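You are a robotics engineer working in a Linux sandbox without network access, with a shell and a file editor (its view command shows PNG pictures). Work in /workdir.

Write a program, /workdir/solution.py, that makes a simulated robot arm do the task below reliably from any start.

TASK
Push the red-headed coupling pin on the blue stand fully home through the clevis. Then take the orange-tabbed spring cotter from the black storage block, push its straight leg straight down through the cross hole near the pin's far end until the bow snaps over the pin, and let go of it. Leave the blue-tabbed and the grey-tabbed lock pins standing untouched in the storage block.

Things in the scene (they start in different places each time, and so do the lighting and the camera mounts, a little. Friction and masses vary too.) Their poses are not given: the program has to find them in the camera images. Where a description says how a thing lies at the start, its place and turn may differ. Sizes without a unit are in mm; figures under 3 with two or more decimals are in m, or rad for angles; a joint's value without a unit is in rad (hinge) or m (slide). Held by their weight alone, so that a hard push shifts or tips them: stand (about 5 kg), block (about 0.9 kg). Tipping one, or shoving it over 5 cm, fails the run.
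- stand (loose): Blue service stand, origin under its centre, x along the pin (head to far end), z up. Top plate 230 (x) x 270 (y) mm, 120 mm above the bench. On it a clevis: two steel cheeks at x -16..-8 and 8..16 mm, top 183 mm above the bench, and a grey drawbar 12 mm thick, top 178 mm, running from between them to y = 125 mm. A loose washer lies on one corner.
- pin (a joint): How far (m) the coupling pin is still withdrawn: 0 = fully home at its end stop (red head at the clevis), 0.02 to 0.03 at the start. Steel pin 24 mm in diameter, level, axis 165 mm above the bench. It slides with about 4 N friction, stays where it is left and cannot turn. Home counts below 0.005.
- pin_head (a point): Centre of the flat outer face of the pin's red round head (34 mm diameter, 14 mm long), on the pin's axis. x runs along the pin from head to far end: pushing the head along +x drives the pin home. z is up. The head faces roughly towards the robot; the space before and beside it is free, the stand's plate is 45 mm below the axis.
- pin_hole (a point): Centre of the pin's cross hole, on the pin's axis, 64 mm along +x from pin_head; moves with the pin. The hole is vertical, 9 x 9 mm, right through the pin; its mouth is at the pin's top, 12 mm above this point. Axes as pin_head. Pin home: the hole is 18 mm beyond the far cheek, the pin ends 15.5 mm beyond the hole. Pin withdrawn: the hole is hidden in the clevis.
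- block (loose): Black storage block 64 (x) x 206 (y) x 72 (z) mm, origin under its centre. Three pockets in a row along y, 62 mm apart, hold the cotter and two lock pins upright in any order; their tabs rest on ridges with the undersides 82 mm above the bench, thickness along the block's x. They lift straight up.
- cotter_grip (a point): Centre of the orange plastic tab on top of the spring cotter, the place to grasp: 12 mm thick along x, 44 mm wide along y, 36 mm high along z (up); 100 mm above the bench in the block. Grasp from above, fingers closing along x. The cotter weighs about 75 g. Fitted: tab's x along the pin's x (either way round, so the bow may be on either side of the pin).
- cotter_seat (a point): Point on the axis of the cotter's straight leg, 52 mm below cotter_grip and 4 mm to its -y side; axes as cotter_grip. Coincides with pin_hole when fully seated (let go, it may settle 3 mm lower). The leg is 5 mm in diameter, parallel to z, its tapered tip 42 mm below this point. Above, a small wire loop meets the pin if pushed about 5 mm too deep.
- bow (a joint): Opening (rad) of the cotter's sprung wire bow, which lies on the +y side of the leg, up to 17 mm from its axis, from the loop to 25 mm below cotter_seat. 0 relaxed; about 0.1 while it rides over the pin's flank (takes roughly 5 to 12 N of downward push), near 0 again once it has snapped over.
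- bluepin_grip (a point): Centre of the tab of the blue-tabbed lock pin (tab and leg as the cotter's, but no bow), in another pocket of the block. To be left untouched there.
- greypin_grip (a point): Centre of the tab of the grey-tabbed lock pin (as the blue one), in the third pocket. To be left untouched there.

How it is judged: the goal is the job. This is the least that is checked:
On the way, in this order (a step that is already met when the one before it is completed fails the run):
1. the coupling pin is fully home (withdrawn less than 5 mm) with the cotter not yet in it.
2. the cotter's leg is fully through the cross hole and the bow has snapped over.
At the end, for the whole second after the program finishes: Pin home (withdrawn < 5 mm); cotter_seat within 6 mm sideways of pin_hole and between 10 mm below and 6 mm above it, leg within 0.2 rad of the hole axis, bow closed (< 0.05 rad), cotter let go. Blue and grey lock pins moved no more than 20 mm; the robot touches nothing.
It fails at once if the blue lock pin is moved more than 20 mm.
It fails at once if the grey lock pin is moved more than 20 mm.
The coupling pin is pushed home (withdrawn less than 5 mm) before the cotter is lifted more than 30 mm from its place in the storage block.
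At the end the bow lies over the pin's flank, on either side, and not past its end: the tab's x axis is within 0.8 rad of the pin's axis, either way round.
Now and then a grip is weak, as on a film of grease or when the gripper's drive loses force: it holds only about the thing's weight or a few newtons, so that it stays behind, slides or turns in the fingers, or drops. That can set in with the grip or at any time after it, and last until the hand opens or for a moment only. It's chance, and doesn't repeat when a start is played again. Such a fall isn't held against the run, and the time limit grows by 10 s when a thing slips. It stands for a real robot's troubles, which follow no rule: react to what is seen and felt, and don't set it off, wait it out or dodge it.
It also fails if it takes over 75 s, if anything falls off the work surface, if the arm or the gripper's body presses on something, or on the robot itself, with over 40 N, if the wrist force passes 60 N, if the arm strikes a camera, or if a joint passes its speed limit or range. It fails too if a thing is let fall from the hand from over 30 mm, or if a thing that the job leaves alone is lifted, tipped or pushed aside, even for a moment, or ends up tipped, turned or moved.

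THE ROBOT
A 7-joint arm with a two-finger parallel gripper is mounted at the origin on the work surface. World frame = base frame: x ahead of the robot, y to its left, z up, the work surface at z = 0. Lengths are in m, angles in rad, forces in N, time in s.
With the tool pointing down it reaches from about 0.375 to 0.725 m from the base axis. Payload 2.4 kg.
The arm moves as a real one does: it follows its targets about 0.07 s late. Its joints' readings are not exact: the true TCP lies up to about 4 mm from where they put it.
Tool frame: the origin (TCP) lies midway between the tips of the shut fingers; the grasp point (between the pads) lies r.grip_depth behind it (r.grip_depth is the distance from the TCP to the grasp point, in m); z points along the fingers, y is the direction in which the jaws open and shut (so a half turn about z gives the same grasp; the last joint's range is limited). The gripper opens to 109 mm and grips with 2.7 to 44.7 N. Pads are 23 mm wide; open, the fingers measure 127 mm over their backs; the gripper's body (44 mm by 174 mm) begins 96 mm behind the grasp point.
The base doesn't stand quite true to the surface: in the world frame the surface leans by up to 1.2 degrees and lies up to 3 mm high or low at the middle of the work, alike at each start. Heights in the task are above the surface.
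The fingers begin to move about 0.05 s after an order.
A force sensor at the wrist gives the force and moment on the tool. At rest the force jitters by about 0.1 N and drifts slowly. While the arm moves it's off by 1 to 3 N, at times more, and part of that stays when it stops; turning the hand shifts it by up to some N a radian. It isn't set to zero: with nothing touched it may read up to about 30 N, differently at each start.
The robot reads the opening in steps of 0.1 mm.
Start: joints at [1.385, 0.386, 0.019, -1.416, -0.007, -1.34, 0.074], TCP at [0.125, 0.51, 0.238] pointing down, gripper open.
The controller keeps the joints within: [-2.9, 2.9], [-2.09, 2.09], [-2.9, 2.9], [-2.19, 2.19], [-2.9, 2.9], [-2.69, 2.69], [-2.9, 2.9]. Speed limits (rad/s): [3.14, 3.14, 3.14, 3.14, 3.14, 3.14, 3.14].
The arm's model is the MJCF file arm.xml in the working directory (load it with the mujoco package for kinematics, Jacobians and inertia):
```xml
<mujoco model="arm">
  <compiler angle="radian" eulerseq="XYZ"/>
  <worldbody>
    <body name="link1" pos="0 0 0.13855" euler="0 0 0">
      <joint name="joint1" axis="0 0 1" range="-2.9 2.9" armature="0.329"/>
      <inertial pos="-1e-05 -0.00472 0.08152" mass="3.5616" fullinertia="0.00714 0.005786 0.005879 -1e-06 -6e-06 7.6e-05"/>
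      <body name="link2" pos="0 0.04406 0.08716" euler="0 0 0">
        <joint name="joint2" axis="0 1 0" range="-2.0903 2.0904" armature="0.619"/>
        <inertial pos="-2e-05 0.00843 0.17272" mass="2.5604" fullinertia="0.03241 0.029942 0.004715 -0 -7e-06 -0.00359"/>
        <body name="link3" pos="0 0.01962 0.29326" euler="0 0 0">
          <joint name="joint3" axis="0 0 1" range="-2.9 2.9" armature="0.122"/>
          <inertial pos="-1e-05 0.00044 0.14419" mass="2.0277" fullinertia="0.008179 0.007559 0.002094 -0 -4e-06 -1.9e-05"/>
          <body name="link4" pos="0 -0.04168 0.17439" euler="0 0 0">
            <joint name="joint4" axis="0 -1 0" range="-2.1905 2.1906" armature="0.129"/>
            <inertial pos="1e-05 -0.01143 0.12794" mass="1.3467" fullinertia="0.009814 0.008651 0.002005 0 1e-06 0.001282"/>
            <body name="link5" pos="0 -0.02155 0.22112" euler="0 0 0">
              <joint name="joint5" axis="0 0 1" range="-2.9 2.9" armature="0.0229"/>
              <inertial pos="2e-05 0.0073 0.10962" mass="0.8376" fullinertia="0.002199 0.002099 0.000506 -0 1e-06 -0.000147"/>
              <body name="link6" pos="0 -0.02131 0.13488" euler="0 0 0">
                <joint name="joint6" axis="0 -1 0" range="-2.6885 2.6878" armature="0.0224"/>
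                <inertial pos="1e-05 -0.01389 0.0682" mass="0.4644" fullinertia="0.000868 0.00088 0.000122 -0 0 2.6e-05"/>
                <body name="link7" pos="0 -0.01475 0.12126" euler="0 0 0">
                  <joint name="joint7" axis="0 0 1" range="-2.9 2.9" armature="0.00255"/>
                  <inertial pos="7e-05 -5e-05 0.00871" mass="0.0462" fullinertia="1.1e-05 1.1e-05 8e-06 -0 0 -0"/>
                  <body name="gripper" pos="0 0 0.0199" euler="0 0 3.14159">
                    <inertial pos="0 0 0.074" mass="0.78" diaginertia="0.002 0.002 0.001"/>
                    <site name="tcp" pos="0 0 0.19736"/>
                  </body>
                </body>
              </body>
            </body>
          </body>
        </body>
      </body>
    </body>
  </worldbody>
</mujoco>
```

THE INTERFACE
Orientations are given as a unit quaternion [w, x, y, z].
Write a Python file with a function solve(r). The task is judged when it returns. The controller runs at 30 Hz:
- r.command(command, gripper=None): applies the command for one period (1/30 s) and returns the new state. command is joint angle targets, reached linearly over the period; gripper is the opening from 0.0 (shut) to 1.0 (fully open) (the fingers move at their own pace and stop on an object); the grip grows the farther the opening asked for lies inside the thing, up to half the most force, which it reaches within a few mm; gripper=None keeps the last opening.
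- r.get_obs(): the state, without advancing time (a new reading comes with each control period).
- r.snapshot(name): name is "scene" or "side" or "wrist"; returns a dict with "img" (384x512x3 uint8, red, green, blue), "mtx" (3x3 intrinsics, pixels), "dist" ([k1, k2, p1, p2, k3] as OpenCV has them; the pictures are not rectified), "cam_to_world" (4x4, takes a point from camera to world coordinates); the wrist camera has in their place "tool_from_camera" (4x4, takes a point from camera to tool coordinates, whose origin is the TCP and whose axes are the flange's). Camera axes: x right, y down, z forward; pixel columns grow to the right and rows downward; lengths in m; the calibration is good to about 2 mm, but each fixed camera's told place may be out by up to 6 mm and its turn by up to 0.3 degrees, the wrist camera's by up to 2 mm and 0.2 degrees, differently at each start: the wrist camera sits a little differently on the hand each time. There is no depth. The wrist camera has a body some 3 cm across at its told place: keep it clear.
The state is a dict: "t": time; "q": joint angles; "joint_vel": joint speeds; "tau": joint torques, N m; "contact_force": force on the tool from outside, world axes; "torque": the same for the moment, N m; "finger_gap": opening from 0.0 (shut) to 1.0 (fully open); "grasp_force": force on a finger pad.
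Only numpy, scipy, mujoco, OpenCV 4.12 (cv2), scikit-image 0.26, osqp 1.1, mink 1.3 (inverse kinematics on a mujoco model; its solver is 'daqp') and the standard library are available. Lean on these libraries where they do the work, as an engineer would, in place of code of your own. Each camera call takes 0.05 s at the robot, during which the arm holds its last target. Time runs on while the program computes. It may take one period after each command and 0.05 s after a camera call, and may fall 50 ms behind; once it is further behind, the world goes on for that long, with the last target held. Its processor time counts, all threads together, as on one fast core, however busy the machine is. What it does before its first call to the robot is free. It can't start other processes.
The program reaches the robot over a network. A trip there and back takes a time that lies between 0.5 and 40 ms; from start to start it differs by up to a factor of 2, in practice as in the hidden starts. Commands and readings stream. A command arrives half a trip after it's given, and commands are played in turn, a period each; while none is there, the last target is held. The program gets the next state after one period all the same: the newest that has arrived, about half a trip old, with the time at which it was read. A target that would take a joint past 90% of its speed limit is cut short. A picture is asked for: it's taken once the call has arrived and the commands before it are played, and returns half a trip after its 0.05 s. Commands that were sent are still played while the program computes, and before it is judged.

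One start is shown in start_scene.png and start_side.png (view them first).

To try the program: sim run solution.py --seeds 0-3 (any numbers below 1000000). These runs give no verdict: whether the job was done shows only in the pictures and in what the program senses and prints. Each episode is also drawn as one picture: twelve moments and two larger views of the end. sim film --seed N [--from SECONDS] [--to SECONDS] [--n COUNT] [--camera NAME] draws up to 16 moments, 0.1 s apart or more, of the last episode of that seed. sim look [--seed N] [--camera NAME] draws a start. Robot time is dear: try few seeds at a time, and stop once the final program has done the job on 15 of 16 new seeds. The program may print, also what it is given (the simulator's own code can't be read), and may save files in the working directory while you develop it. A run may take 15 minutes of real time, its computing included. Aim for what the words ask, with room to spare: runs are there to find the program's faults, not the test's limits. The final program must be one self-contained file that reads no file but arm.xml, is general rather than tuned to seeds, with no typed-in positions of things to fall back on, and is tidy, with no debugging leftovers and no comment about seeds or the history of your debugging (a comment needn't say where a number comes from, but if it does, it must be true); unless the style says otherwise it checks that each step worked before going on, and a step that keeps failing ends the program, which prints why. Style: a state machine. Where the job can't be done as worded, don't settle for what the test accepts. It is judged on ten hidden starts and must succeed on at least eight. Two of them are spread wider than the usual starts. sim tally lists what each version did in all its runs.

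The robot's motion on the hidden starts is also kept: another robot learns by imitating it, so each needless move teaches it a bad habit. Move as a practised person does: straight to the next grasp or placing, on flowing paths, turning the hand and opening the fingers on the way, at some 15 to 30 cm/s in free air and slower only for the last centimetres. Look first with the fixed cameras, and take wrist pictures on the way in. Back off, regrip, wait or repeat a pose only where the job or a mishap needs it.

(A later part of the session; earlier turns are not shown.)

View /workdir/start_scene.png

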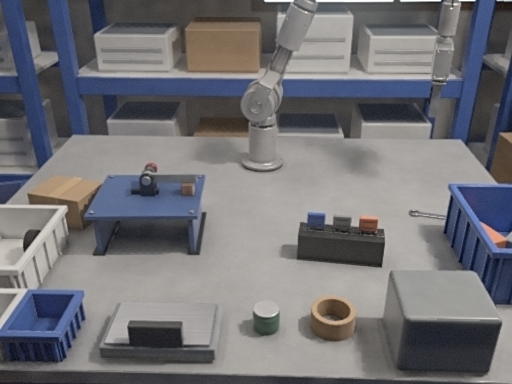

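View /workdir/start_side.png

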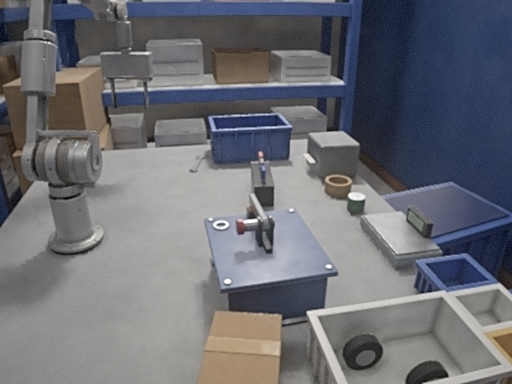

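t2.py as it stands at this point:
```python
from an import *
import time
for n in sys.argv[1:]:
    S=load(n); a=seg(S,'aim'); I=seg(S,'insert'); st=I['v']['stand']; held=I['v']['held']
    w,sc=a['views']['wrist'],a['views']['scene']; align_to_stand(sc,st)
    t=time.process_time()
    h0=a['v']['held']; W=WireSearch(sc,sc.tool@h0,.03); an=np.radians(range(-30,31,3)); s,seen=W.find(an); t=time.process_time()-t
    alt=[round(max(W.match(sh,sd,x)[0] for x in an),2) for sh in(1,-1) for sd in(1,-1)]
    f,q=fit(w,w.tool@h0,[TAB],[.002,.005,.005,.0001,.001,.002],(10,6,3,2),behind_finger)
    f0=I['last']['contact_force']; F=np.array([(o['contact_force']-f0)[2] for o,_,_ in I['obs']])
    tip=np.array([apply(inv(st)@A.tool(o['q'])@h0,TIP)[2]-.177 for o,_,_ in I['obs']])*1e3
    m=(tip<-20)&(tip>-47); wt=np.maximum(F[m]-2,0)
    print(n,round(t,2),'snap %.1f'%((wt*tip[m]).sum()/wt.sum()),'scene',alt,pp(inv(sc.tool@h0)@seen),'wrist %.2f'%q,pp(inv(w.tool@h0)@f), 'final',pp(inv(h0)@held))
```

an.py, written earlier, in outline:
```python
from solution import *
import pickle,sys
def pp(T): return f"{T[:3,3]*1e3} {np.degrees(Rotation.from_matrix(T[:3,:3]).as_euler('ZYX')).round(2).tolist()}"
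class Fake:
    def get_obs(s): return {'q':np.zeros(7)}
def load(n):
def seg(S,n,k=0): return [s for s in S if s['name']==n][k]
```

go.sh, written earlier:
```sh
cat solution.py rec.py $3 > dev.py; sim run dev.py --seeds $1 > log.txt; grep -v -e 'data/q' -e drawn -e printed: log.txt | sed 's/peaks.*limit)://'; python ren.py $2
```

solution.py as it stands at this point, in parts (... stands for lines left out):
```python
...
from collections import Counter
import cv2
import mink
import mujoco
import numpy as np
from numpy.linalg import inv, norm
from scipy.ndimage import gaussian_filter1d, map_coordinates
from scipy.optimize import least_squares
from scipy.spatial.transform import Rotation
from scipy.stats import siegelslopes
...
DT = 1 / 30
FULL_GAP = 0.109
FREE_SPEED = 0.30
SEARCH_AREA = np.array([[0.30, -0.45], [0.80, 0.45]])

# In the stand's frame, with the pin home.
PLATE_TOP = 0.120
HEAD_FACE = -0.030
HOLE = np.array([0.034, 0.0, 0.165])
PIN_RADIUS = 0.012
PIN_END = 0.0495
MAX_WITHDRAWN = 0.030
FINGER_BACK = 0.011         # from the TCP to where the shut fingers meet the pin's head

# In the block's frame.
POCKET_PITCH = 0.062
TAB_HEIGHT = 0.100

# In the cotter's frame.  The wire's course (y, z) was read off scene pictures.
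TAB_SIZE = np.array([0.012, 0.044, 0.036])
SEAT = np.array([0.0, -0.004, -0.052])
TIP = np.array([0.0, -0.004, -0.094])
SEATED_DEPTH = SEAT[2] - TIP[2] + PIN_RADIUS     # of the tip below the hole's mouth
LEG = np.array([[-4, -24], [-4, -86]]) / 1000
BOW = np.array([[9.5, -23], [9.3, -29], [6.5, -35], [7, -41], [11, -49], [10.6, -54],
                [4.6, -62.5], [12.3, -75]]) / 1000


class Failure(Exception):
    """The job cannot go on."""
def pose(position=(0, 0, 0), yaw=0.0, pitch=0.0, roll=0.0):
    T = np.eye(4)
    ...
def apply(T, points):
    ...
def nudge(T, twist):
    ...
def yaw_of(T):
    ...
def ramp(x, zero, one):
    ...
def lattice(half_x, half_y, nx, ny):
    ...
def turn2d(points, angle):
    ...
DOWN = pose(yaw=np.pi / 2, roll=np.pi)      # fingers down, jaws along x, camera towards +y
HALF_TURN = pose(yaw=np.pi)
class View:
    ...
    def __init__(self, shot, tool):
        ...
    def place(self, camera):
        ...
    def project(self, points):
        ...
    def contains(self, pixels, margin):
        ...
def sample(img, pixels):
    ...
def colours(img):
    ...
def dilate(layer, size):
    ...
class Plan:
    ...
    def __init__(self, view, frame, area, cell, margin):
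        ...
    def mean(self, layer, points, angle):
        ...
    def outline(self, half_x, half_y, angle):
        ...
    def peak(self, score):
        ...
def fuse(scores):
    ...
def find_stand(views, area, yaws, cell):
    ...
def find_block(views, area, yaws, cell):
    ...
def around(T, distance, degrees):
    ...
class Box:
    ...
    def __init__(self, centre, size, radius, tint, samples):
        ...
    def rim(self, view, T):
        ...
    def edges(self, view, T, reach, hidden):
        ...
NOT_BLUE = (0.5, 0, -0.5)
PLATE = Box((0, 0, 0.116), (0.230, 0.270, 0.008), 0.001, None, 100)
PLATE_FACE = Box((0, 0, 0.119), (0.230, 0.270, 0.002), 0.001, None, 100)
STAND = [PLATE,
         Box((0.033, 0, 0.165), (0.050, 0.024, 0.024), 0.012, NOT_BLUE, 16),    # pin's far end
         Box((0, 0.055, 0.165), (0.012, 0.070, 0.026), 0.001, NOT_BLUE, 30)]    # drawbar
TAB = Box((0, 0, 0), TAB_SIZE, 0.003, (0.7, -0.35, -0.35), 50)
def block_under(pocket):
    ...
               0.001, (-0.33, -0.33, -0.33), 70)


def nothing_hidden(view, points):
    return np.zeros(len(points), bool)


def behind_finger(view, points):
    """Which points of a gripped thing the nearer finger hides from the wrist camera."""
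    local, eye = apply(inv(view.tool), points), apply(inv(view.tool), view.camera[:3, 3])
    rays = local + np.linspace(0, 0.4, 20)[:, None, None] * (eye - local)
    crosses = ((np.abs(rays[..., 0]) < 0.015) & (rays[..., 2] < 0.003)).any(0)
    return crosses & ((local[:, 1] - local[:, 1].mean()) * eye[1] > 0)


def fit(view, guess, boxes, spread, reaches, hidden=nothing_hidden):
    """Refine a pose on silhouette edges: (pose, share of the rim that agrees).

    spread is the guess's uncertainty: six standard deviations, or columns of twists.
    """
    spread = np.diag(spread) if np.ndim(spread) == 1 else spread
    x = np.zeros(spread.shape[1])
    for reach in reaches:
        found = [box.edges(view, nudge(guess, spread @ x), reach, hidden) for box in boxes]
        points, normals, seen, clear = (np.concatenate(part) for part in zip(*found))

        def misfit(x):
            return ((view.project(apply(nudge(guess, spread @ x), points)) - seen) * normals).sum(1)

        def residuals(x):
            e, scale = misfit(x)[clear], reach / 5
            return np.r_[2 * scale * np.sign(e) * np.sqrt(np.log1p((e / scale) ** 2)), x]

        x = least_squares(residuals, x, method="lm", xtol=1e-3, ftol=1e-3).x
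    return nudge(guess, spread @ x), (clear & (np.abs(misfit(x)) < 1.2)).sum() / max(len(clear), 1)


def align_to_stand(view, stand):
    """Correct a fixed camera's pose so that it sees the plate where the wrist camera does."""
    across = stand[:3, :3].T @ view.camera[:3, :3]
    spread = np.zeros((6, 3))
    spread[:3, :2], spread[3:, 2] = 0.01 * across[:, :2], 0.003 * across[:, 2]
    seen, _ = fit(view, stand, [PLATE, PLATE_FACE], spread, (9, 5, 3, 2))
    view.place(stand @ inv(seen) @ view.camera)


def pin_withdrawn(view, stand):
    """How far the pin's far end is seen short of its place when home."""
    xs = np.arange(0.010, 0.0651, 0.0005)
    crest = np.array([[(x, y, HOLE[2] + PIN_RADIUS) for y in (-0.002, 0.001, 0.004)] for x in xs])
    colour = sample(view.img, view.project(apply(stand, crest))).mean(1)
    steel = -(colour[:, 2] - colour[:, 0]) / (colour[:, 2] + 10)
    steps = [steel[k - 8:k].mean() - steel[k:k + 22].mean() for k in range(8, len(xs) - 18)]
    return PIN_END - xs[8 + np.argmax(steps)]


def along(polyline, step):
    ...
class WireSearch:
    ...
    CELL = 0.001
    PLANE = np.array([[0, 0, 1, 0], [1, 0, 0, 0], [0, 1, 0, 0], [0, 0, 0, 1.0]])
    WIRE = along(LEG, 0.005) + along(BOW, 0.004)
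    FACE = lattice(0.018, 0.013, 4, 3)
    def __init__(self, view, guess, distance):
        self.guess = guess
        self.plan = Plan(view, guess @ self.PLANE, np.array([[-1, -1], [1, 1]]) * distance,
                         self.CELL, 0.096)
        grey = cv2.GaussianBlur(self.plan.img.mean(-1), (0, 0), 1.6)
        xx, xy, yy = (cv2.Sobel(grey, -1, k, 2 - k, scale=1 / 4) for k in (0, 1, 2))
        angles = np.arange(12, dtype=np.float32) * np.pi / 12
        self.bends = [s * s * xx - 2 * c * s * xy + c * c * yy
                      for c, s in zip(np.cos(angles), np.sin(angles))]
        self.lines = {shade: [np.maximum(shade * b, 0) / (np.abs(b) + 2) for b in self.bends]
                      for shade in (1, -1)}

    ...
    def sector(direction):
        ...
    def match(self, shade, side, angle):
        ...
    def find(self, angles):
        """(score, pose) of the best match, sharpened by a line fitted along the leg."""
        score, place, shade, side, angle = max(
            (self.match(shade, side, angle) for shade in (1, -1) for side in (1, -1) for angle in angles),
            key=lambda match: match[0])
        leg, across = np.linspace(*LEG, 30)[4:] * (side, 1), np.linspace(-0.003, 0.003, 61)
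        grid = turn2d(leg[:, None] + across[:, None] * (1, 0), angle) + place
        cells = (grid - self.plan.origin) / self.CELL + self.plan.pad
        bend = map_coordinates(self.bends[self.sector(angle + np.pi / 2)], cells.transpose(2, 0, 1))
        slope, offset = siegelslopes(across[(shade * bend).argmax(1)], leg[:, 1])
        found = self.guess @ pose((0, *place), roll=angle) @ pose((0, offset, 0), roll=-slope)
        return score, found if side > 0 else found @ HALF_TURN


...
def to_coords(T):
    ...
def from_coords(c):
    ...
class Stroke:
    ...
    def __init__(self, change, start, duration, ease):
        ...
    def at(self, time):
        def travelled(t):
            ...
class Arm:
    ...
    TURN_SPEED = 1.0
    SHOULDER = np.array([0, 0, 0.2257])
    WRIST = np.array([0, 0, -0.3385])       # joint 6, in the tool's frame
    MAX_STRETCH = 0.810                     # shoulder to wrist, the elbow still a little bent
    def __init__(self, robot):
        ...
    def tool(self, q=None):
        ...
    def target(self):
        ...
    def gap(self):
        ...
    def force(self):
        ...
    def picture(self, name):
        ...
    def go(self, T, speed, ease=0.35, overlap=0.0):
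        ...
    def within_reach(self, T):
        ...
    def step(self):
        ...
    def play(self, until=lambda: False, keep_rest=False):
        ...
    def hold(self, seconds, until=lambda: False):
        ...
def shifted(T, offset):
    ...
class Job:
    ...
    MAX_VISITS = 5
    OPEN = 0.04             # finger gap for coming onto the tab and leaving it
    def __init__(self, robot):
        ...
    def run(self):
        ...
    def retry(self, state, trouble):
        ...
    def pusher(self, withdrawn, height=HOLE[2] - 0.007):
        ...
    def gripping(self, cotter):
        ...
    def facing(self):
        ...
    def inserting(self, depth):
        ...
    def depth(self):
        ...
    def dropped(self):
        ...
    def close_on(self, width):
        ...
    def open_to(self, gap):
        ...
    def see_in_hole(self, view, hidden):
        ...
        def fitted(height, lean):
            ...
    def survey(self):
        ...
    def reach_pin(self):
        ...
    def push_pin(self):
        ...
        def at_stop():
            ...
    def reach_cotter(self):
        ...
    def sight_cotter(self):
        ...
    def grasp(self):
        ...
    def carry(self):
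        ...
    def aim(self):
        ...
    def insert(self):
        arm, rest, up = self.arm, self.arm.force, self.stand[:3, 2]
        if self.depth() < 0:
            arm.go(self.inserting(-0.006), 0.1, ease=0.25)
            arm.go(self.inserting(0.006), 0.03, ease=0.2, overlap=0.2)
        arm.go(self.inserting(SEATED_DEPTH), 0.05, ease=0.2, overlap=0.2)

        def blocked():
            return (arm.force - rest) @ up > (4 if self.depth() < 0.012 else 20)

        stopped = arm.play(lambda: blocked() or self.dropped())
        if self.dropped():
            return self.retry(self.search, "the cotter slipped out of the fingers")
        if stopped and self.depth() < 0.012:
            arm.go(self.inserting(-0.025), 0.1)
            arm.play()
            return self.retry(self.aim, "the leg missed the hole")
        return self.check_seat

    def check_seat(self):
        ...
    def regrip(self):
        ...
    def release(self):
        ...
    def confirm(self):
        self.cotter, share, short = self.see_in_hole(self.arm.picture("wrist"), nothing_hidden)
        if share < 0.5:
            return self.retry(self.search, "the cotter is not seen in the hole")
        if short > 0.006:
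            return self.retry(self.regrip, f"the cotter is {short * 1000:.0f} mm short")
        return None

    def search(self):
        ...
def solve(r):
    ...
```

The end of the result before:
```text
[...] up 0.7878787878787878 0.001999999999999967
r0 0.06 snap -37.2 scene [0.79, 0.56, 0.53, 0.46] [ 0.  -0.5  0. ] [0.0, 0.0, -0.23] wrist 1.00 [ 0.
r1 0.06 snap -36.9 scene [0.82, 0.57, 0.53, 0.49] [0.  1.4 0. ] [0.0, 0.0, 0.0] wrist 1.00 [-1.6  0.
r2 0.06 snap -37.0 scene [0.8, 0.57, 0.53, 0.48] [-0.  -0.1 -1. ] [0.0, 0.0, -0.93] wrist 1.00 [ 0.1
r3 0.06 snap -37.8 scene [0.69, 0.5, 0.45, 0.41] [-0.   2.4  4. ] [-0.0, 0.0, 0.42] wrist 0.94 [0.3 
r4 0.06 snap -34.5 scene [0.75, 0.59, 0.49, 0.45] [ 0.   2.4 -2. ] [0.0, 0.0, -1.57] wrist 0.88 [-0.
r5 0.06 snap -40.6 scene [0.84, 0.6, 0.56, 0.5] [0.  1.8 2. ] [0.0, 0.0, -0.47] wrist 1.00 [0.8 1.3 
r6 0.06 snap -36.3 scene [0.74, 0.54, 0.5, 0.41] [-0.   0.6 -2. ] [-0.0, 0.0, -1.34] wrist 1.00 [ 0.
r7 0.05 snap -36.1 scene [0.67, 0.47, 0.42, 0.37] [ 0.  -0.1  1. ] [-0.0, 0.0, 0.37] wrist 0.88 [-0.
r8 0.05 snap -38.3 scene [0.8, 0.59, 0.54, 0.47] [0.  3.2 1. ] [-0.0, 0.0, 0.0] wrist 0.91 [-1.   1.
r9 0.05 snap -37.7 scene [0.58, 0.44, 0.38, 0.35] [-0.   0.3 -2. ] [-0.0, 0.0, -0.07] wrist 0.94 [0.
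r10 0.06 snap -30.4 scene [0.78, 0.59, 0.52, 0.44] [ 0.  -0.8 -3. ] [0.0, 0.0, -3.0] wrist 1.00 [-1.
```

```bash
cd /workdir; sed -i 's/^PIN_END = 0.0495/CREST_END = 0.0475          # where the top of the pin ends, at its chamfer/; s/return PIN_END - xs/return CREST_END - xs/' solution.py; sh go.sh 5,6,8,12 s; python an.py s5 s6 s8 s12;python t2.py s5 s6 s8 s12
```

View /workdir/pics/v.png

```text
seed 5: ran (18.52 s, 0.27 s of it while the program computed)
   {'wrist_N': 11.41, 'joint_speed': 0.24}
      in hole: share 0.97 short 1.2 [-0.5 -0.4  0.3]
      in hole: share 1.00 short -0.2 [ 6.  -2.  -1.1]
    Done: the pin is home and the cotter is seated.
    survey@0.0 reach_pin@0.1 push_pin@4.2 reach_cotter@6.0 sight_cotter@9.0 grasp@9.1 carry@10.4 aim@13.9 insert@14.0 check_seat@16.0 release@16.1 confirm@17.0
seed 6: ran (18.34 s, 0.27 s of it while the program computed)
   {'wrist_N': 12.04, 'joint_speed': 0.27}
      in hole: share 1.00 short 2.6 [-0.7 -0.  -0.5]
      in hole: share 0.98 short -3.8 [ 1.2 -2.6 -1.5]
    Done: the pin is home and the cotter is seated.
    survey@0.0 reach_pin@0.1 push_pin@3.1 reach_pin@4.9 push_pin@6.2 reach_cotter@8.1 sight_cotter@9.8 grasp@9.9 carry@11.3 aim@13.7 insert@13.8 check_seat@15.8 release@15.8 confirm@16.8
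seed 8: ran (17.13 s, 0.35 s of it while the program computed)
   {'wrist_N': 11.45, 'joint_speed': 0.24}
      in hole: share 0.86 short 1.7 [ 9.3 -0.1 -2.5]
      in hole: share 0.98 short -2.1 [ 1.2 -2.  -1.6]
    Done: the pin is home and the cotter is seated.
    survey@0.0 reach_pin@0.1 push_pin@4.0 reach_cotter@5.9 sight_cotter@8.2 grasp@8.3 carry@9.6 aim@12.4 insert@12.5 check_seat@14.5 release@14.6 confirm@15.7
seed 12: ran (17.17 s, 0.25 s of it while the program computed)
   {'wrist_N': 13.22, 'joint_speed': 0.19}
      in hole: share 0.97 short -1.3 [ 0.9 -0.2  1. ]
      in hole: share 0.98 short -3.1 [ 0.5 -2.8 -1.4]
    Done: the pin is home and the cotter is seated.
    survey@0.0 reach_pin@0.1 push_pin@3.8 reach_cotter@5.7 sight_cotter@8.1 grasp@8.1 carry@9.5 aim@12.5 insert@12.7 check_seat@14.6 release@14.7 confirm@15.7
4 run
s5 stand [ 629.  -230.     7.3] [9.93, -0.76, -0.39] moved [-0.8  0.5 -0.3] [0.1, -0.08, -0.12] held change [ 0.5  0.4 -0.7] [-0.03, -0.02, -0.88]
s6 stand [632.5  60.    7.6] [-5.64, -0.83, -0.55] moved [-0.2 -1.4 -0.3] [-0.04, -0.47, -0.49] held change [ 0.3 -1.4 -2.4] [-0.02, 0.01, -0.66]
s8 stand [ 613.6 -183.5    6.9] [22.59, -0.66, -0.63] moved [-0.9  0.4 -1.7] [0.17, -0.07, -0.12] held change [-0.8 -0.4 -1.7] [-0.01, -0.0, -0.81]
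s12 stand [ 574.3 -200.4    8.6] [-14.51, -0.92, -0.12] moved [0.2 0.4 0. ] [0.2, -0.22, 0.12] held change [-0.  -0.4 -8.6] [0.01, -0.01, -0.95]
s5 0.06 snap -35.3 scene [0.72, 0.48, 0.44, 0.42] [-0.   1.6 -3. ] [-0.0, 0.0, -0.89] wrist 1.00 [ 0.6  0.1 -1.3] [-0.03, -0.0, 0.0] final [ 0.5  0.4 -0.7] [-0.03, -0.02, -0.88]
s6 0.05 snap -34.7 scene [0.76, 0.57, 0.51, 0.43] [-0.  -0.7 -4. ] [-0.0, 0.0, -0.67] wrist 1.00 [ 0.3 -1.6 -2.6] [-0.02, 0.0, 0.0] final [ 0.3 -1.4 -2.4] [-0.02, 0.01, -0.66]
s8 0.06 snap -33.9 scene [0.78, 0.56, 0.52, 0.44] [ 0.   1.2 -0. ] [-0.0, 0.0, -0.81] wrist 0.84 [-0.7 -0.8 -2.3] [-0.01, 0.0, 0.0] final [-0.8 -0.4 -1.7] [-0.01, -0.0, -0.81]
s12 0.05 snap -27.6 scene [0.67, 0.5, 0.45, 0.37] [ 0.   0.9 -9. ] [0.0, 0.0, -0.95] wrist 0.97 [ 0.1 -0.7 -9.1] [0.01, -0.0, 0.0] final [-0.  -0.4 -8.6] [0.01, -0.01, -0.95]
```

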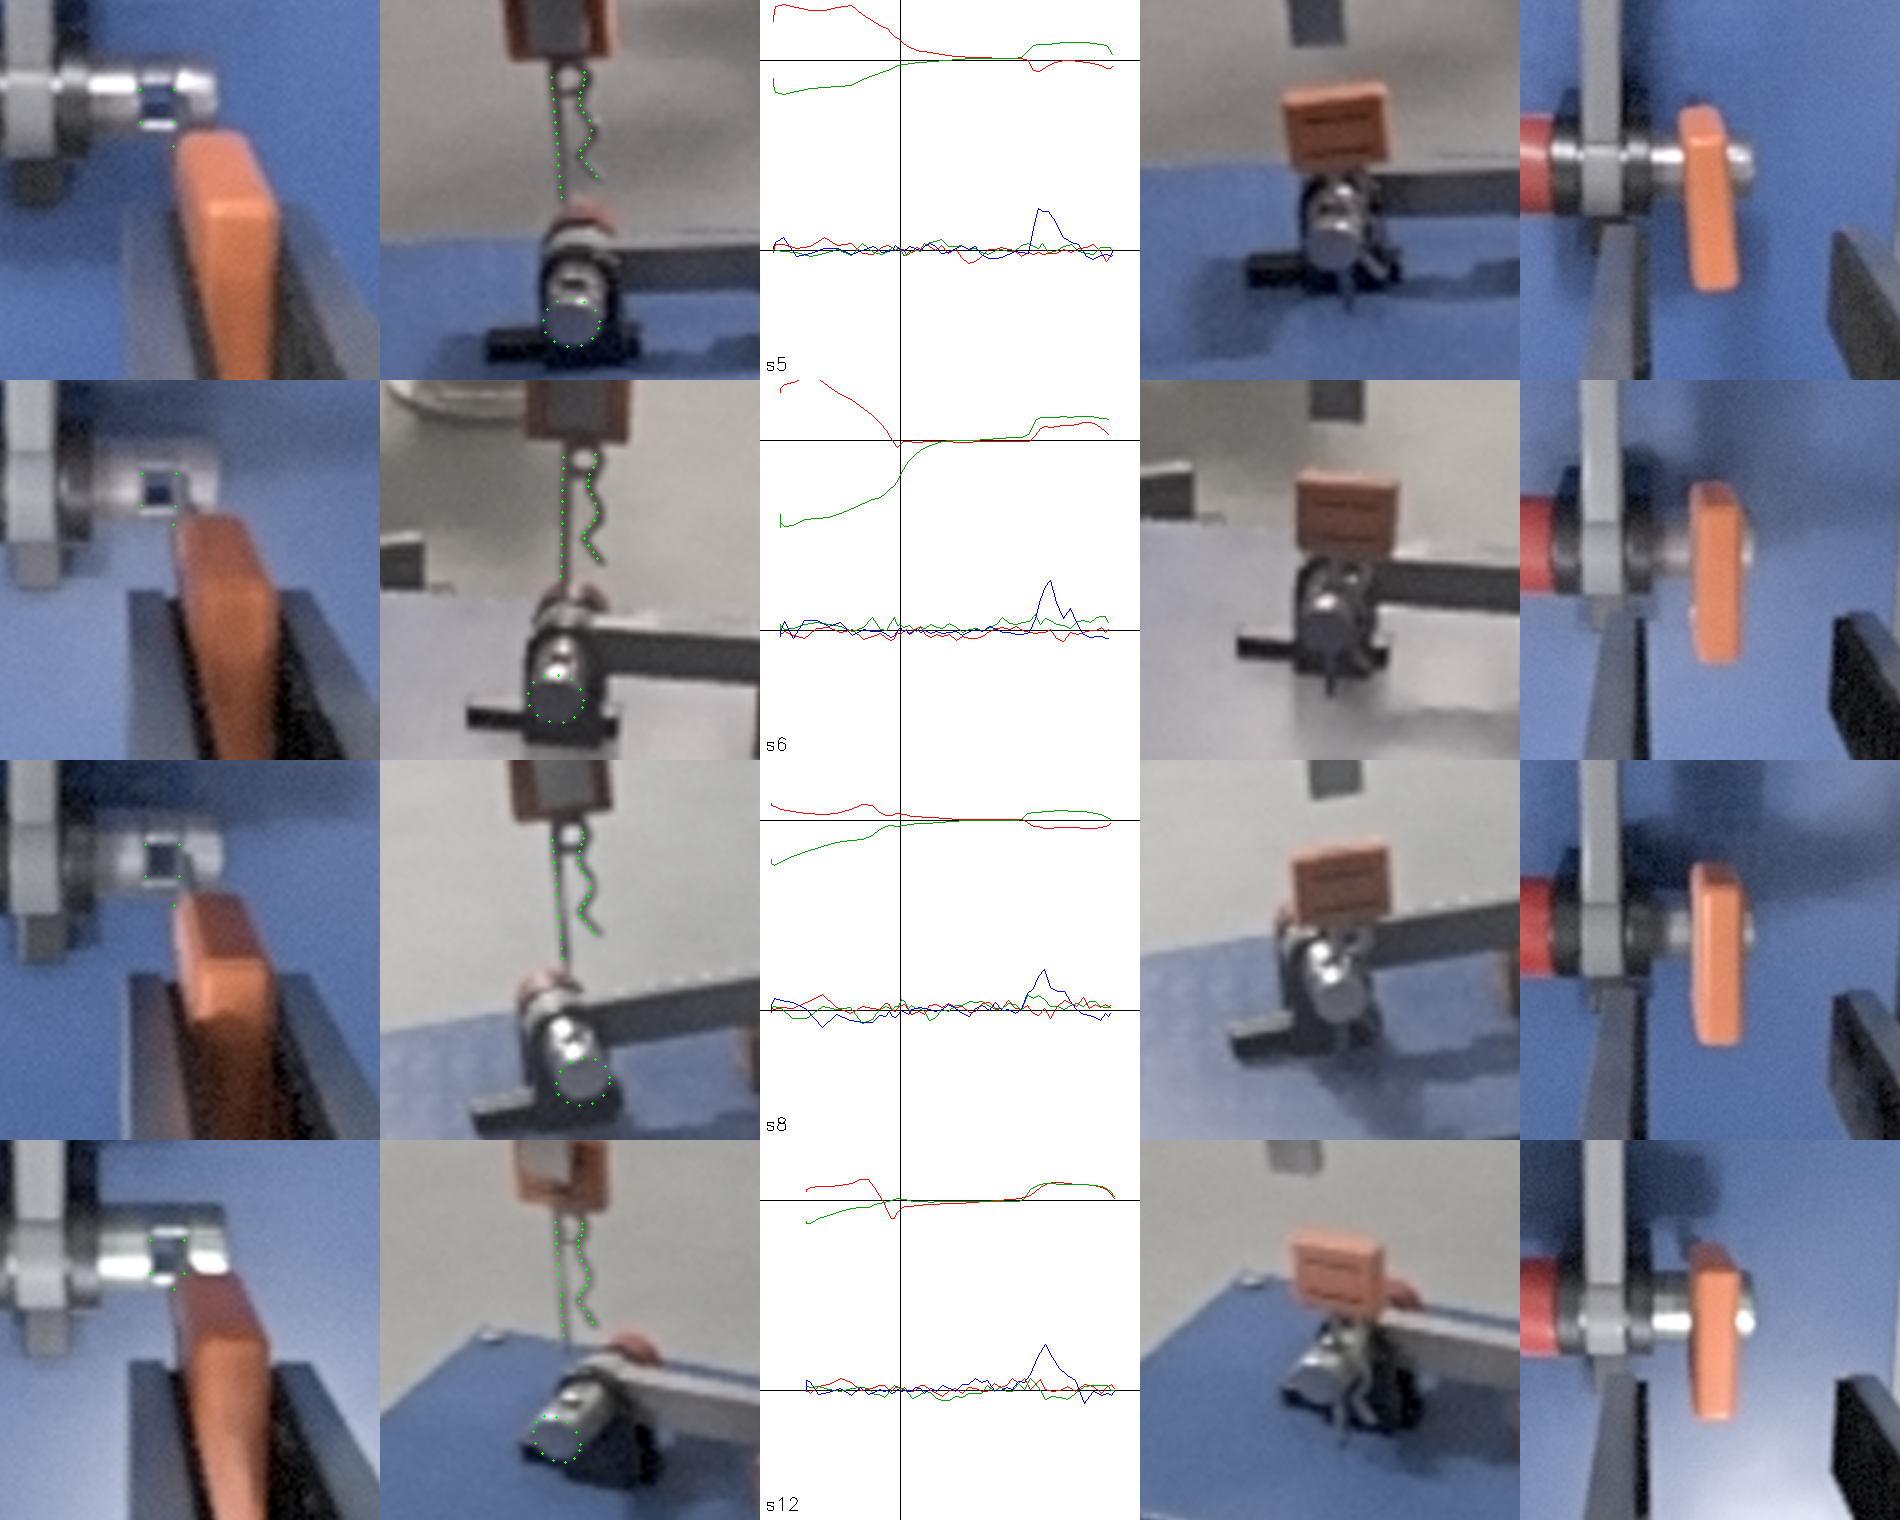

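```bash
cd /workdir; sed -i "s/-e drawn/-e ' drawn,'/" go.sh; grep -i withdr log.txt; cat > t6.py <<'E'
from an import *
ims=[]
for n in 's5','s6','s8','s12':
  S=load(n)
  for P in [s for s in S if s['name']=='push_pin']:
    st=P['v']['stand']; f0=P['last']['contact_force']; v=P['views']['wrist']
    for o,q,g in P['obs'][-8::2]: print(round(o['t'],2),apply(inv(st),A.tool(o['q'])[:3,3])*1e3,apply(inv(st),A.tool(q)[:3,3])*1e3,(o['contact_force']-f0)@st[:3,:3])
    seen,q=fit(v,st,[PLATE],[0.005, 0.005, 0.002, 0.003, 0.003, 0.02], (9, 4, 2.5)); print(n,q,pp(inv(st)@seen),pin_withdrawn(v,seen))
    ims.append(crop(v,v.project(apply(seen,HOLE)),4,v.project(apply(seen,[[x,0,.177] for x in(.016,.0295,.0385,.0475)]))))
cv2.imwrite('pics/v.png',np.hstack(ims)[...,::-1])
R=[]
for n in [f'r{i}' for i in range(10)]+['s5','s6','s8']:
    S=load(n); a=seg(S,'aim'); I=seg(S,'insert'); st=I['v']['stand']; sc=a['views']['scene']; align_to_stand(sc,st)
    h0=a['v']['held']; W=WireSearch(sc,sc.tool@h0,.03); s,seen=W.find(np.radians(range(-6,7,3))); a0=Rotation.from_matrix((inv(sc.tool@h0)@seen)[:3,:3]).as_rotvec()[0]
    zs=np.linspace(-.024,-.084,31); ys=np.arange(-.012,.002,.0001)
    g=np.array([[(0,y,z) for y in ys] for z in zs]); im=map_coordinates(sc.img.mean(-1),sc.project(apply(seen,g))[...,::-1].transpose(2,0,1))
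    e=-gaussian_filter1d(im,10,axis=1,order=1)[:,20:90]; r=gaussian_filter1d(im,10,axis=1,order=2)[:,50:110]
    R.append(np.degrees([a0,a0-siegelslopes(ys[e.argmax(1)],zs)[0],a0-siegelslopes(ys[r.argmax(1)],zs)[0]]))
R=np.array(R); print(R.T,R.mean(0).round(2).tolist(),R.std(0).round(2).tolist())
E
python t6.py
```

View /workdir/pics/v.png

```text
      withdrawn -1.0
      withdrawn 4.5
    4.9 s: the pin is still withdrawn 4 mm; next: reach_pin
      withdrawn -0.0
      withdrawn -0.5
      withdrawn 2.5
5.69 [-42.8   0.1 157.8] [-40.9  -0.  158. ] [-4.2  0.8  1.6]
5.76 [-41.4   0.1 157.8] [-39.6  -0.  158. ] [-4.3  1.3  1.6]
5.83 [-40.    0.1 157.8] [-38.2  -0.  158. ] [-4.4  0.9  2.3]
5.89 [-39.9   0.1 157.8] [-36.9  -0.  158. ] [-7.1  2.   3.1]
s5 0.71875 [-0.2 -0.2 -0.3] [-0.12, -0.08, 0.08] -0.0010000000000000356
4.61 [-42.8   0.8 157.7] [-40.9   0.  158. ] [-4.4 -0.9  0.3]
4.67 [-41.4   0.8 157.8] [-39.5   0.  158. ] [-4.5 -1.   0.2]
4.74 [-40.1   0.8 157.8] [-38.2   0.  158. ] [-4.5 -0.8 -0.2]
4.81 [-39.9   0.8 157.8] [-36.9   0.  158. ] [-7.5 -0.9  1.6]
s6 0.6842105263157895 [ 0.8 -2.3  5. ] [0.13, 0.29, -0.46] 0.004499999999999969
7.78 [-41.8   0.  157.9] [-40.4   0.  158. ] [-0.1  0.1 -0.2]
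7.85 [-40.5   0.  158. ] [-39.1   0.  158. ] [ 0.  -0.   0.1]
7.92 [-40.2  -0.1 158. ] [-37.8   0.  158. ] [-0.2 -0.4 -0.2]
7.98 [-39.9  -0.2 157.9] [-36.4   0.  158. ] [-3.1 -0.4  1.8]
s6 0.8125 [-0.3 -1.1  0.6] [-0.07, 0.29, -0.27] -3.469446951953614e-17
5.64 [-40.6  -0.1 157.8] [-38.9  -0.  158. ] [-4.6  1.1  0.9]
5.71 [-39.2  -0.1 157.8] [-37.6  -0.  158. ] [-4.4  0.9  0.3]
5.78 [-39.2  -0.1 157.9] [-36.2  -0.  158. ] [-6.2  2.6  2.1]
5.84 [-39.2  -0.1 157.9] [-34.9  -0.  158. ] [-7.5  3.7  2.7]
s8 0.6938775510204082 [-0.8 -0.6  0.2] [0.04, 0.16, -0.04] -0.0005000000000000351
5.38 [-41.4   0.1 157.9] [-39.5  -0.  158. ] [-4.2  1.1  2.4]
5.45 [-40.    0.1 157.9] [-38.2  -0.  158. ] [-4.1  0.4  2. ]
5.52 [-38.8   0.1 157.9] [-36.9  -0.  158. ] [-5.1  0.8  2.9]
5.58 [-38.8   0.1 157.9] [-35.5  -0.  158. ] [-7.9  0.8  4.9]
s12 0.71875 [ 0.4 -1.5  3.6] [0.13, 0.32, -0.41] 0.0024999999999999675
[[-0.2  0.  -0.9  0.4 -1.6 -0.5 -1.3  0.4  0.  -0.1 -0.9 -0.7 -0.8]
 [-0.6 -0.3 -0.9  0.2 -1.2 -0.8 -0.7 -0.4 -0.4 -0.6 -0.7 -0.4 -0.8]
 [-0.4 -0.5 -0.9  0.2 -1.5 -0.7 -2.1  0.1 -0.3 -0.6 -0.9 -0.7 -1.2]] [-0.48, -0.57, -0.73] [0.6, 0.33, 0.61]
```

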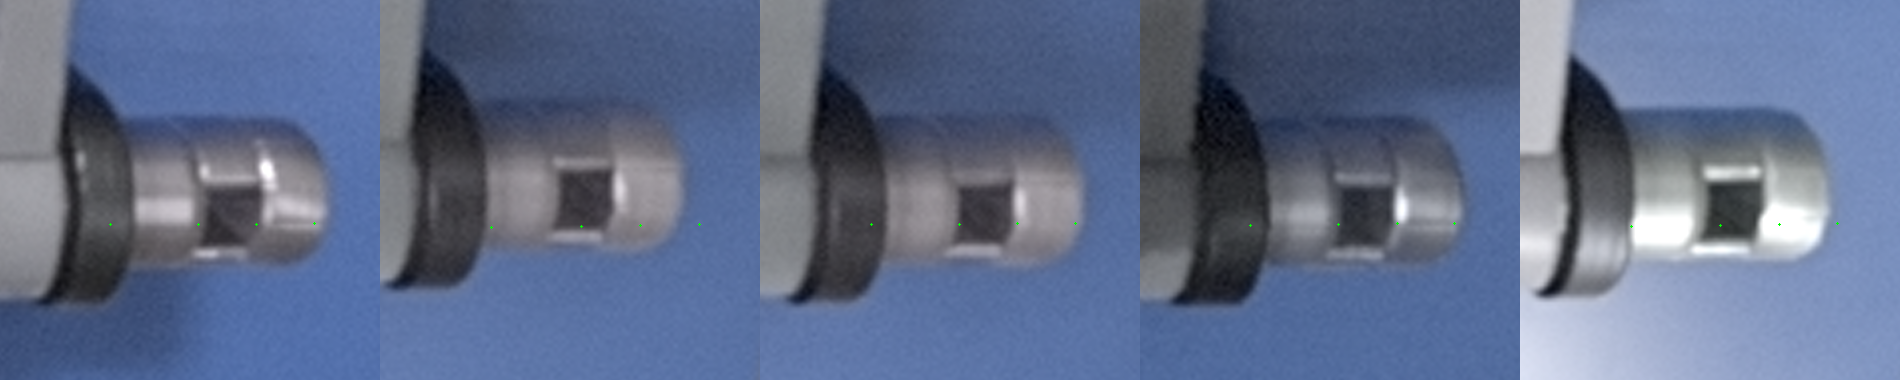

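```bash
cd /workdir; python - <<'E'
s=open('solution.py').read()
a=s.index("        leg, across = np.linspace(*LEG"); b=s.index("        return score, found if side")
s=s[:a]+'''        leg, across = np.linspace(*LEG, 30), np.linspace(-0.008, 0.003, 111)
        grid = turn2d((leg[:, None] + across[:, None] * (1, 0)) * (side, 1), angle) + place
        cells = (grid - self.plan.origin) / self.CELL + self.plan.pad
        profile = map_coordinates(self.plan.img.mean(-1), cells.transpose(2, 0, 1))
        edge = (-shade * gaussian_filter1d(profile, 10, axis=1, order=1))[:, 20:90].argmax(1) + 20
        slope, offset = siegelslopes(side * (across[edge] + LEG_RADIUS), leg[:, 1])
        found = self.guess @ pose((0, *place), roll=angle) @ pose((0, offset, 0), roll=-slope)
'''+s[b:]
s=s.replace("sharpened by a line fitted along the leg.","sharpened by a line along the leg's outer edge.").replace("LEG = np.array","LEG_RADIUS = 0.0025\nLEG = np.array")
s=s.replace('''        self.bends = [s * s * xx - 2 * c * s * xy + c * c * yy
                      for c, s in zip(np.cos(angles), np.sin(angles))]''','''        bends = [s * s * xx - 2 * c * s * xy + c * c * yy for c, s in zip(np.cos(angles), np.sin(angles))]''').replace("in self.bends]","in bends]")
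s=s.replace('''def behind_finger(view, points):
    """Which points of a gripped thing the nearer finger hides from the wrist camera."""
    local, eye = apply(inv(view.tool), points), apply(inv(view.tool), view.camera[:3, 3])
''','''def behind_body(view, points):
    """Which points the gripper's body hides from the wrist camera."""
    local, eye = apply(inv(view.tool), points), apply(inv(view.tool), view.camera[:3, 3])
    return eye[0] + (local[:, 0] - eye[0]) * (-0.1075 - eye[2]) / (local[:, 2] - eye[2]) < 0.022


def behind_finger(view, points):
    """Which points of a gripped thing the nearer finger hides from the wrist camera."""
    local, eye = apply(inv(view.tool), points), apply(inv(view.tool), view.camera[:3, 3])
''').replace("reaches, hidden=nothing_hidden","reaches, hidden=behind_body").replace("spread, (9, 5, 3, 2))\n    view.place","spread, (9, 5, 3, 2), nothing_hidden)\n    view.place").replace('picture("wrist"), nothing_hidden)','picture("wrist"), behind_body)')
s=s.replace("[0.005, 0.005, 0.002, 0.003, 0.003, 0.02], (9, 4, 2.5))\n        withdrawn","[0.005, 0.002, 0, 0, 0, 0.01], (9, 4, 2.5))\n        withdrawn")
s=s.replace('''            arm.go(self.inserting(-0.006), 0.1, ease=0.25)
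''','''            arm.go(self.inserting(self.depth()), 0.1, ease=0.12)
            arm.go(self.inserting(-0.006), 0.1, ease=0.25, overlap=0.24)
''')
open('solution.py','w').write(s)
E
sed -i 's/\[0.005, 0.005, 0.002, 0.003, 0.003, 0.02\]/[.005,.002,0,0,0,.01]/; /^R=\[\]/,$d' t6.py; python t6.py | grep '^s'; python t2.py r{0..10} s5 s6 s8| cut -c1-100
cat > inject.py <<'E'

# fault injection for testing: PLAN maps a hash of the start to (state, delay, kind)
import os,json
_cmd=Rec.command
FAULT={}
def _command(s,q,g=None):
    if not FAULT:
        os.makedirs('tickets',exist_ok=True); plan=json.load(open('plan.json'))
        for k in range(len(plan)):
            try: os.close(os.open('tickets/%d'%k,os.O_CREAT|os.O_EXCL)); break
            except FileExistsError: pass
        FAULT.update(zip(('state','delay','kind'),plan[k])); print('  FAULT',plan[k])
    st=[e for e in LOG if e[0]=='state' and e[1]==FAULT['state']]
    now=s.r.get_obs()
    if st and not FAULT.get('over') and now['t']>st[0][2]+FAULT['delay']:
        t0=FAULT.setdefault('t0',now['t'])
        if FAULT['kind']=='drop':
            if now['t']<t0+.3: g=max(g,.015/.109)
            else: FAULT['over']=1
        elif g>0: FAULT['over']=1
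        else: g=FAULT['kind']/109
    return _cmd(s,q,g)
Rec.command=_command
E
cat > look.py <<'E'

def _search(self):
    self.arm.opening=.07; self.arm.hold(.6)
    for n in('scene','side','wrist'): self.arm.picture(n)
    raise Failure('lost')
Job.search=_search;_wrap('search')
E
cat inject.py look.py > x.py
echo '[["carry",0.0,"drop"],["carry",1.1,"drop"],["carry",1.6,"drop"],["carry",2.1,"drop"],["insert",0.0,"drop"],["insert",0.7,12.2]]' > plan.json; rm -rf tickets; sh go.sh 0-5 d x.py
```

```text
s5 0.9411764705882353 [-0.3 -0.4 -0. ] [-0.09, 0.0, 0.0] -0.0010000000000000356
s6 0.8823529411764706 [ 0.5 -0.4  0. ] [0.06, 0.0, -0.0] -0.0005000000000000351
s6 0.8805970149253731 [ 0.4 -0.4  0. ] [-0.01, 0.0, 0.0] -0.0005000000000000351
s8 0.9 [-0.6 -0.4 -0. ] [0.01, 0.0, 0.0] -0.0010000000000000356
s12 0.9558823529411765 [ 0.  0. -0.] [0.02, 0.0, -0.0] -0.0010000000000000356
r0 0.06 snap -37.2 scene [0.79, 0.56, 0.53, 0.46] [ 0.  -0.1  0. ] [0.0, 0.0, -0.49] wrist 1.00 [ 0.
r1 0.06 snap -36.9 scene [0.82, 0.57, 0.53, 0.49] [0.  1.7 0. ] [0.0, 0.0, 0.0] wrist 1.00 [-1.6  0.
r2 0.06 snap -37.0 scene [0.8, 0.57, 0.53, 0.48] [ 0.  -0.3 -1. ] [0.0, 0.0, -0.73] wrist 1.00 [ 0.1
r3 0.05 snap -37.8 scene [0.69, 0.5, 0.45, 0.41] [0.  3.1 4. ] [0.0, 0.0, 0.0] wrist 0.94 [0.3 0.2 1
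r4 0.05 snap -34.5 scene [0.75, 0.59, 0.49, 0.45] [ 0.   1.9 -2. ] [0.0, 0.0, -1.05] wrist 0.88 [-0.
r5 0.05 snap -40.6 scene [0.84, 0.6, 0.56, 0.5] [0.  2.4 2. ] [0.0, 0.0, -0.72] wrist 1.00 [0.8 1.3 
r6 0.05 snap -36.3 scene [0.74, 0.54, 0.5, 0.41] [ 0.  -0.7 -2. ] [0.0, 0.0, -0.0] wrist 1.00 [ 0.4 
r7 0.05 snap -36.1 scene [0.67, 0.47, 0.42, 0.37] [0.  0.6 1. ] [0.0, 0.0, -0.18] wrist 0.88 [-0.1 -
r8 0.06 snap -38.3 scene [0.8, 0.59, 0.54, 0.47] [0.  3.8 1. ] [-0.0, 0.0, -0.28] wrist 0.91 [-1.   
r9 0.05 snap -37.7 scene [0.58, 0.44, 0.38, 0.35] [ 0.   0.7 -2. ] [0.0, 0.0, -0.28] wrist 0.94 [0.7
r10 0.06 snap -30.4 scene [0.78, 0.59, 0.52, 0.44] [ 0.  -0.6 -3. ] [0.0, 0.0, -3.0] wrist 1.00 [-1.
s5 0.06 snap -35.3 scene [0.72, 0.48, 0.44, 0.42] [ 0.   1.5 -3. ] [-0.0, 0.0, -0.56] wrist 1.00 [ 0
s6 0.05 snap -34.7 scene [0.76, 0.57, 0.51, 0.43] [-0.  -0.9 -4. ] [0.0, 0.0, -0.0] wrist 1.00 [ 0.3
s8 0.05 snap -33.9 scene [0.78, 0.56, 0.52, 0.44] [-0.   1.4  0. ] [-0.0, 0.0, -0.77] wrist 0.84 [-0
seed 0: ran (12.06 s, 0.17 s of it while the program computed)
   {'wrist_N': 14.18, 'joint_speed': 0.38}
      FAULT ['carry', 1.1, 'drop']
      withdrawn -1.0
    9.8 s: the cotter slipped out of the fingers; next: search
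    Gave up: lost
    survey@0.0 reach_pin@0.1 push_pin@2.8 reach_cotter@4.6 sight_cotter@6.5 grasp@6.5 carry@7.9 search@9.8
seed 1: ran (19.9 s, 0.25 s of it while the program computed)
   {'wrist_N': 10.89, 'joint_speed': 0.29}
      FAULT ['carry', 0.0, 'drop']
      withdrawn -1.0
    11.0 s: the cotter slipped out of the fingers; next: sight_cotter
      in hole: share 0.97 short 3.2 [-0.5  0.1 -0.2]
      in hole: share 1.00 short -8.4 [ 0.5 -1.5 -4.5]
    Done: the pin is home and the cotter is seated.
    survey@0.0 reach_pin@0.1 push_pin@4.1 reach_cotter@6.2 sight_cotter@8.7 grasp@8.8 carry@10.2 sight_cotter@11.0 grasp@11.0 carry@12.3 aim@15.3 insert@15.4 check_seat@17.4 release@17.4 confirm@18.4
seed 2: ran (12.59 s, 0.16 s of it while the program computed)
   {'wrist_N': 11.66, 'joint_speed': 0.2}
      FAULT ['carry', 1.6, 'drop']
      withdrawn -1.0
    10.3 s: the cotter slipped out of the fingers; next: search
    Gave up: lost
    survey@0.0 reach_pin@0.1 push_pin@2.3 reach_cotter@4.2 sight_cotter@6.5 grasp@6.5 carry@7.9 search@10.3
seed 3: ran (13.94 s, 0.16 s of it while the program computed)
   {'wrist_N': 14.99, 'joint_speed': 0.25}
      FAULT ['carry', 2.1, 'drop']
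      withdrawn -0.5
    11.7 s: the cotter slipped out of the fingers; next: search
    Gave up: lost
    survey@0.0 reach_pin@0.1 push_pin@3.6 reach_cotter@5.4 sight_cotter@7.6 grasp@7.6 carry@9.0 aim@11.6 search@11.7
seed 4: ran (14.14 s, 0.24 s of it while the program computed)
   {'wrist_N': 12.48, 'joint_speed': 0.22}
      FAULT ['insert', 0.0, 'drop']
      withdrawn -0.5
    11.9 s: the cotter slipped out of the fingers; next: search
    Gave up: lost
    survey@0.0 reach_pin@0.1 push_pin@3.6 reach_cotter@5.4 sight_cotter@7.3 grasp@7.4 carry@8.7 aim@11.2 insert@11.3 search@11.9
seed 5: ran (25.0 s, 0.36 s of it while the program computed)
   {'wrist_N': 10.72, 'joint_speed': 0.22}
      FAULT ['insert', 0.7, 12.2]
      withdrawn -0.5
    11.1 s: the cotter slipped out of the fingers; next: sight_cotter
      in hole: share 0.92 short 1.7 [-0.1  2.9 -5.6]
      in hole: share 1.00 short 18.8 [ 0.2  4.1 -7.7]
    19.2 s: the cotter is 19 mm short; next: regrip
      in hole: share 0.90 short 3.9 [-0.   2.8 -4. ]
      in hole: share 0.94 short 6.9 [-0.6 -1.8  1.6]
    20.9 s: the cotter slid in the fingers and is 7 mm short; next: regrip
      in hole: share 0.91 short 9.3 [0.5 1.3 1.8]
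      in hole: share 0.94 short 2.3 [-0.5 -0.7 -0.6]
      in hole: share 0.88 short -6.5 [ 3.8 -1.7 -3.1]
    Done: the pin is home and the cotter is seated.
    survey@0.0 reach_pin@0.1 push_pin@4.1 reach_cotter@5.9 sight_cotter@8.9 grasp@9.0 carry@10.4 sight_cotter@11.1 grasp@11.2 carry@12.5 aim@16.0 insert@16.1 check_seat@18.1 release@18.1 confirm@19.1 regrip@19.2 insert@20.4 check_seat@20.8 regrip@20.9 insert@22.0 check_seat@22.5 release@22.5 confirm@23.5
6 run
```

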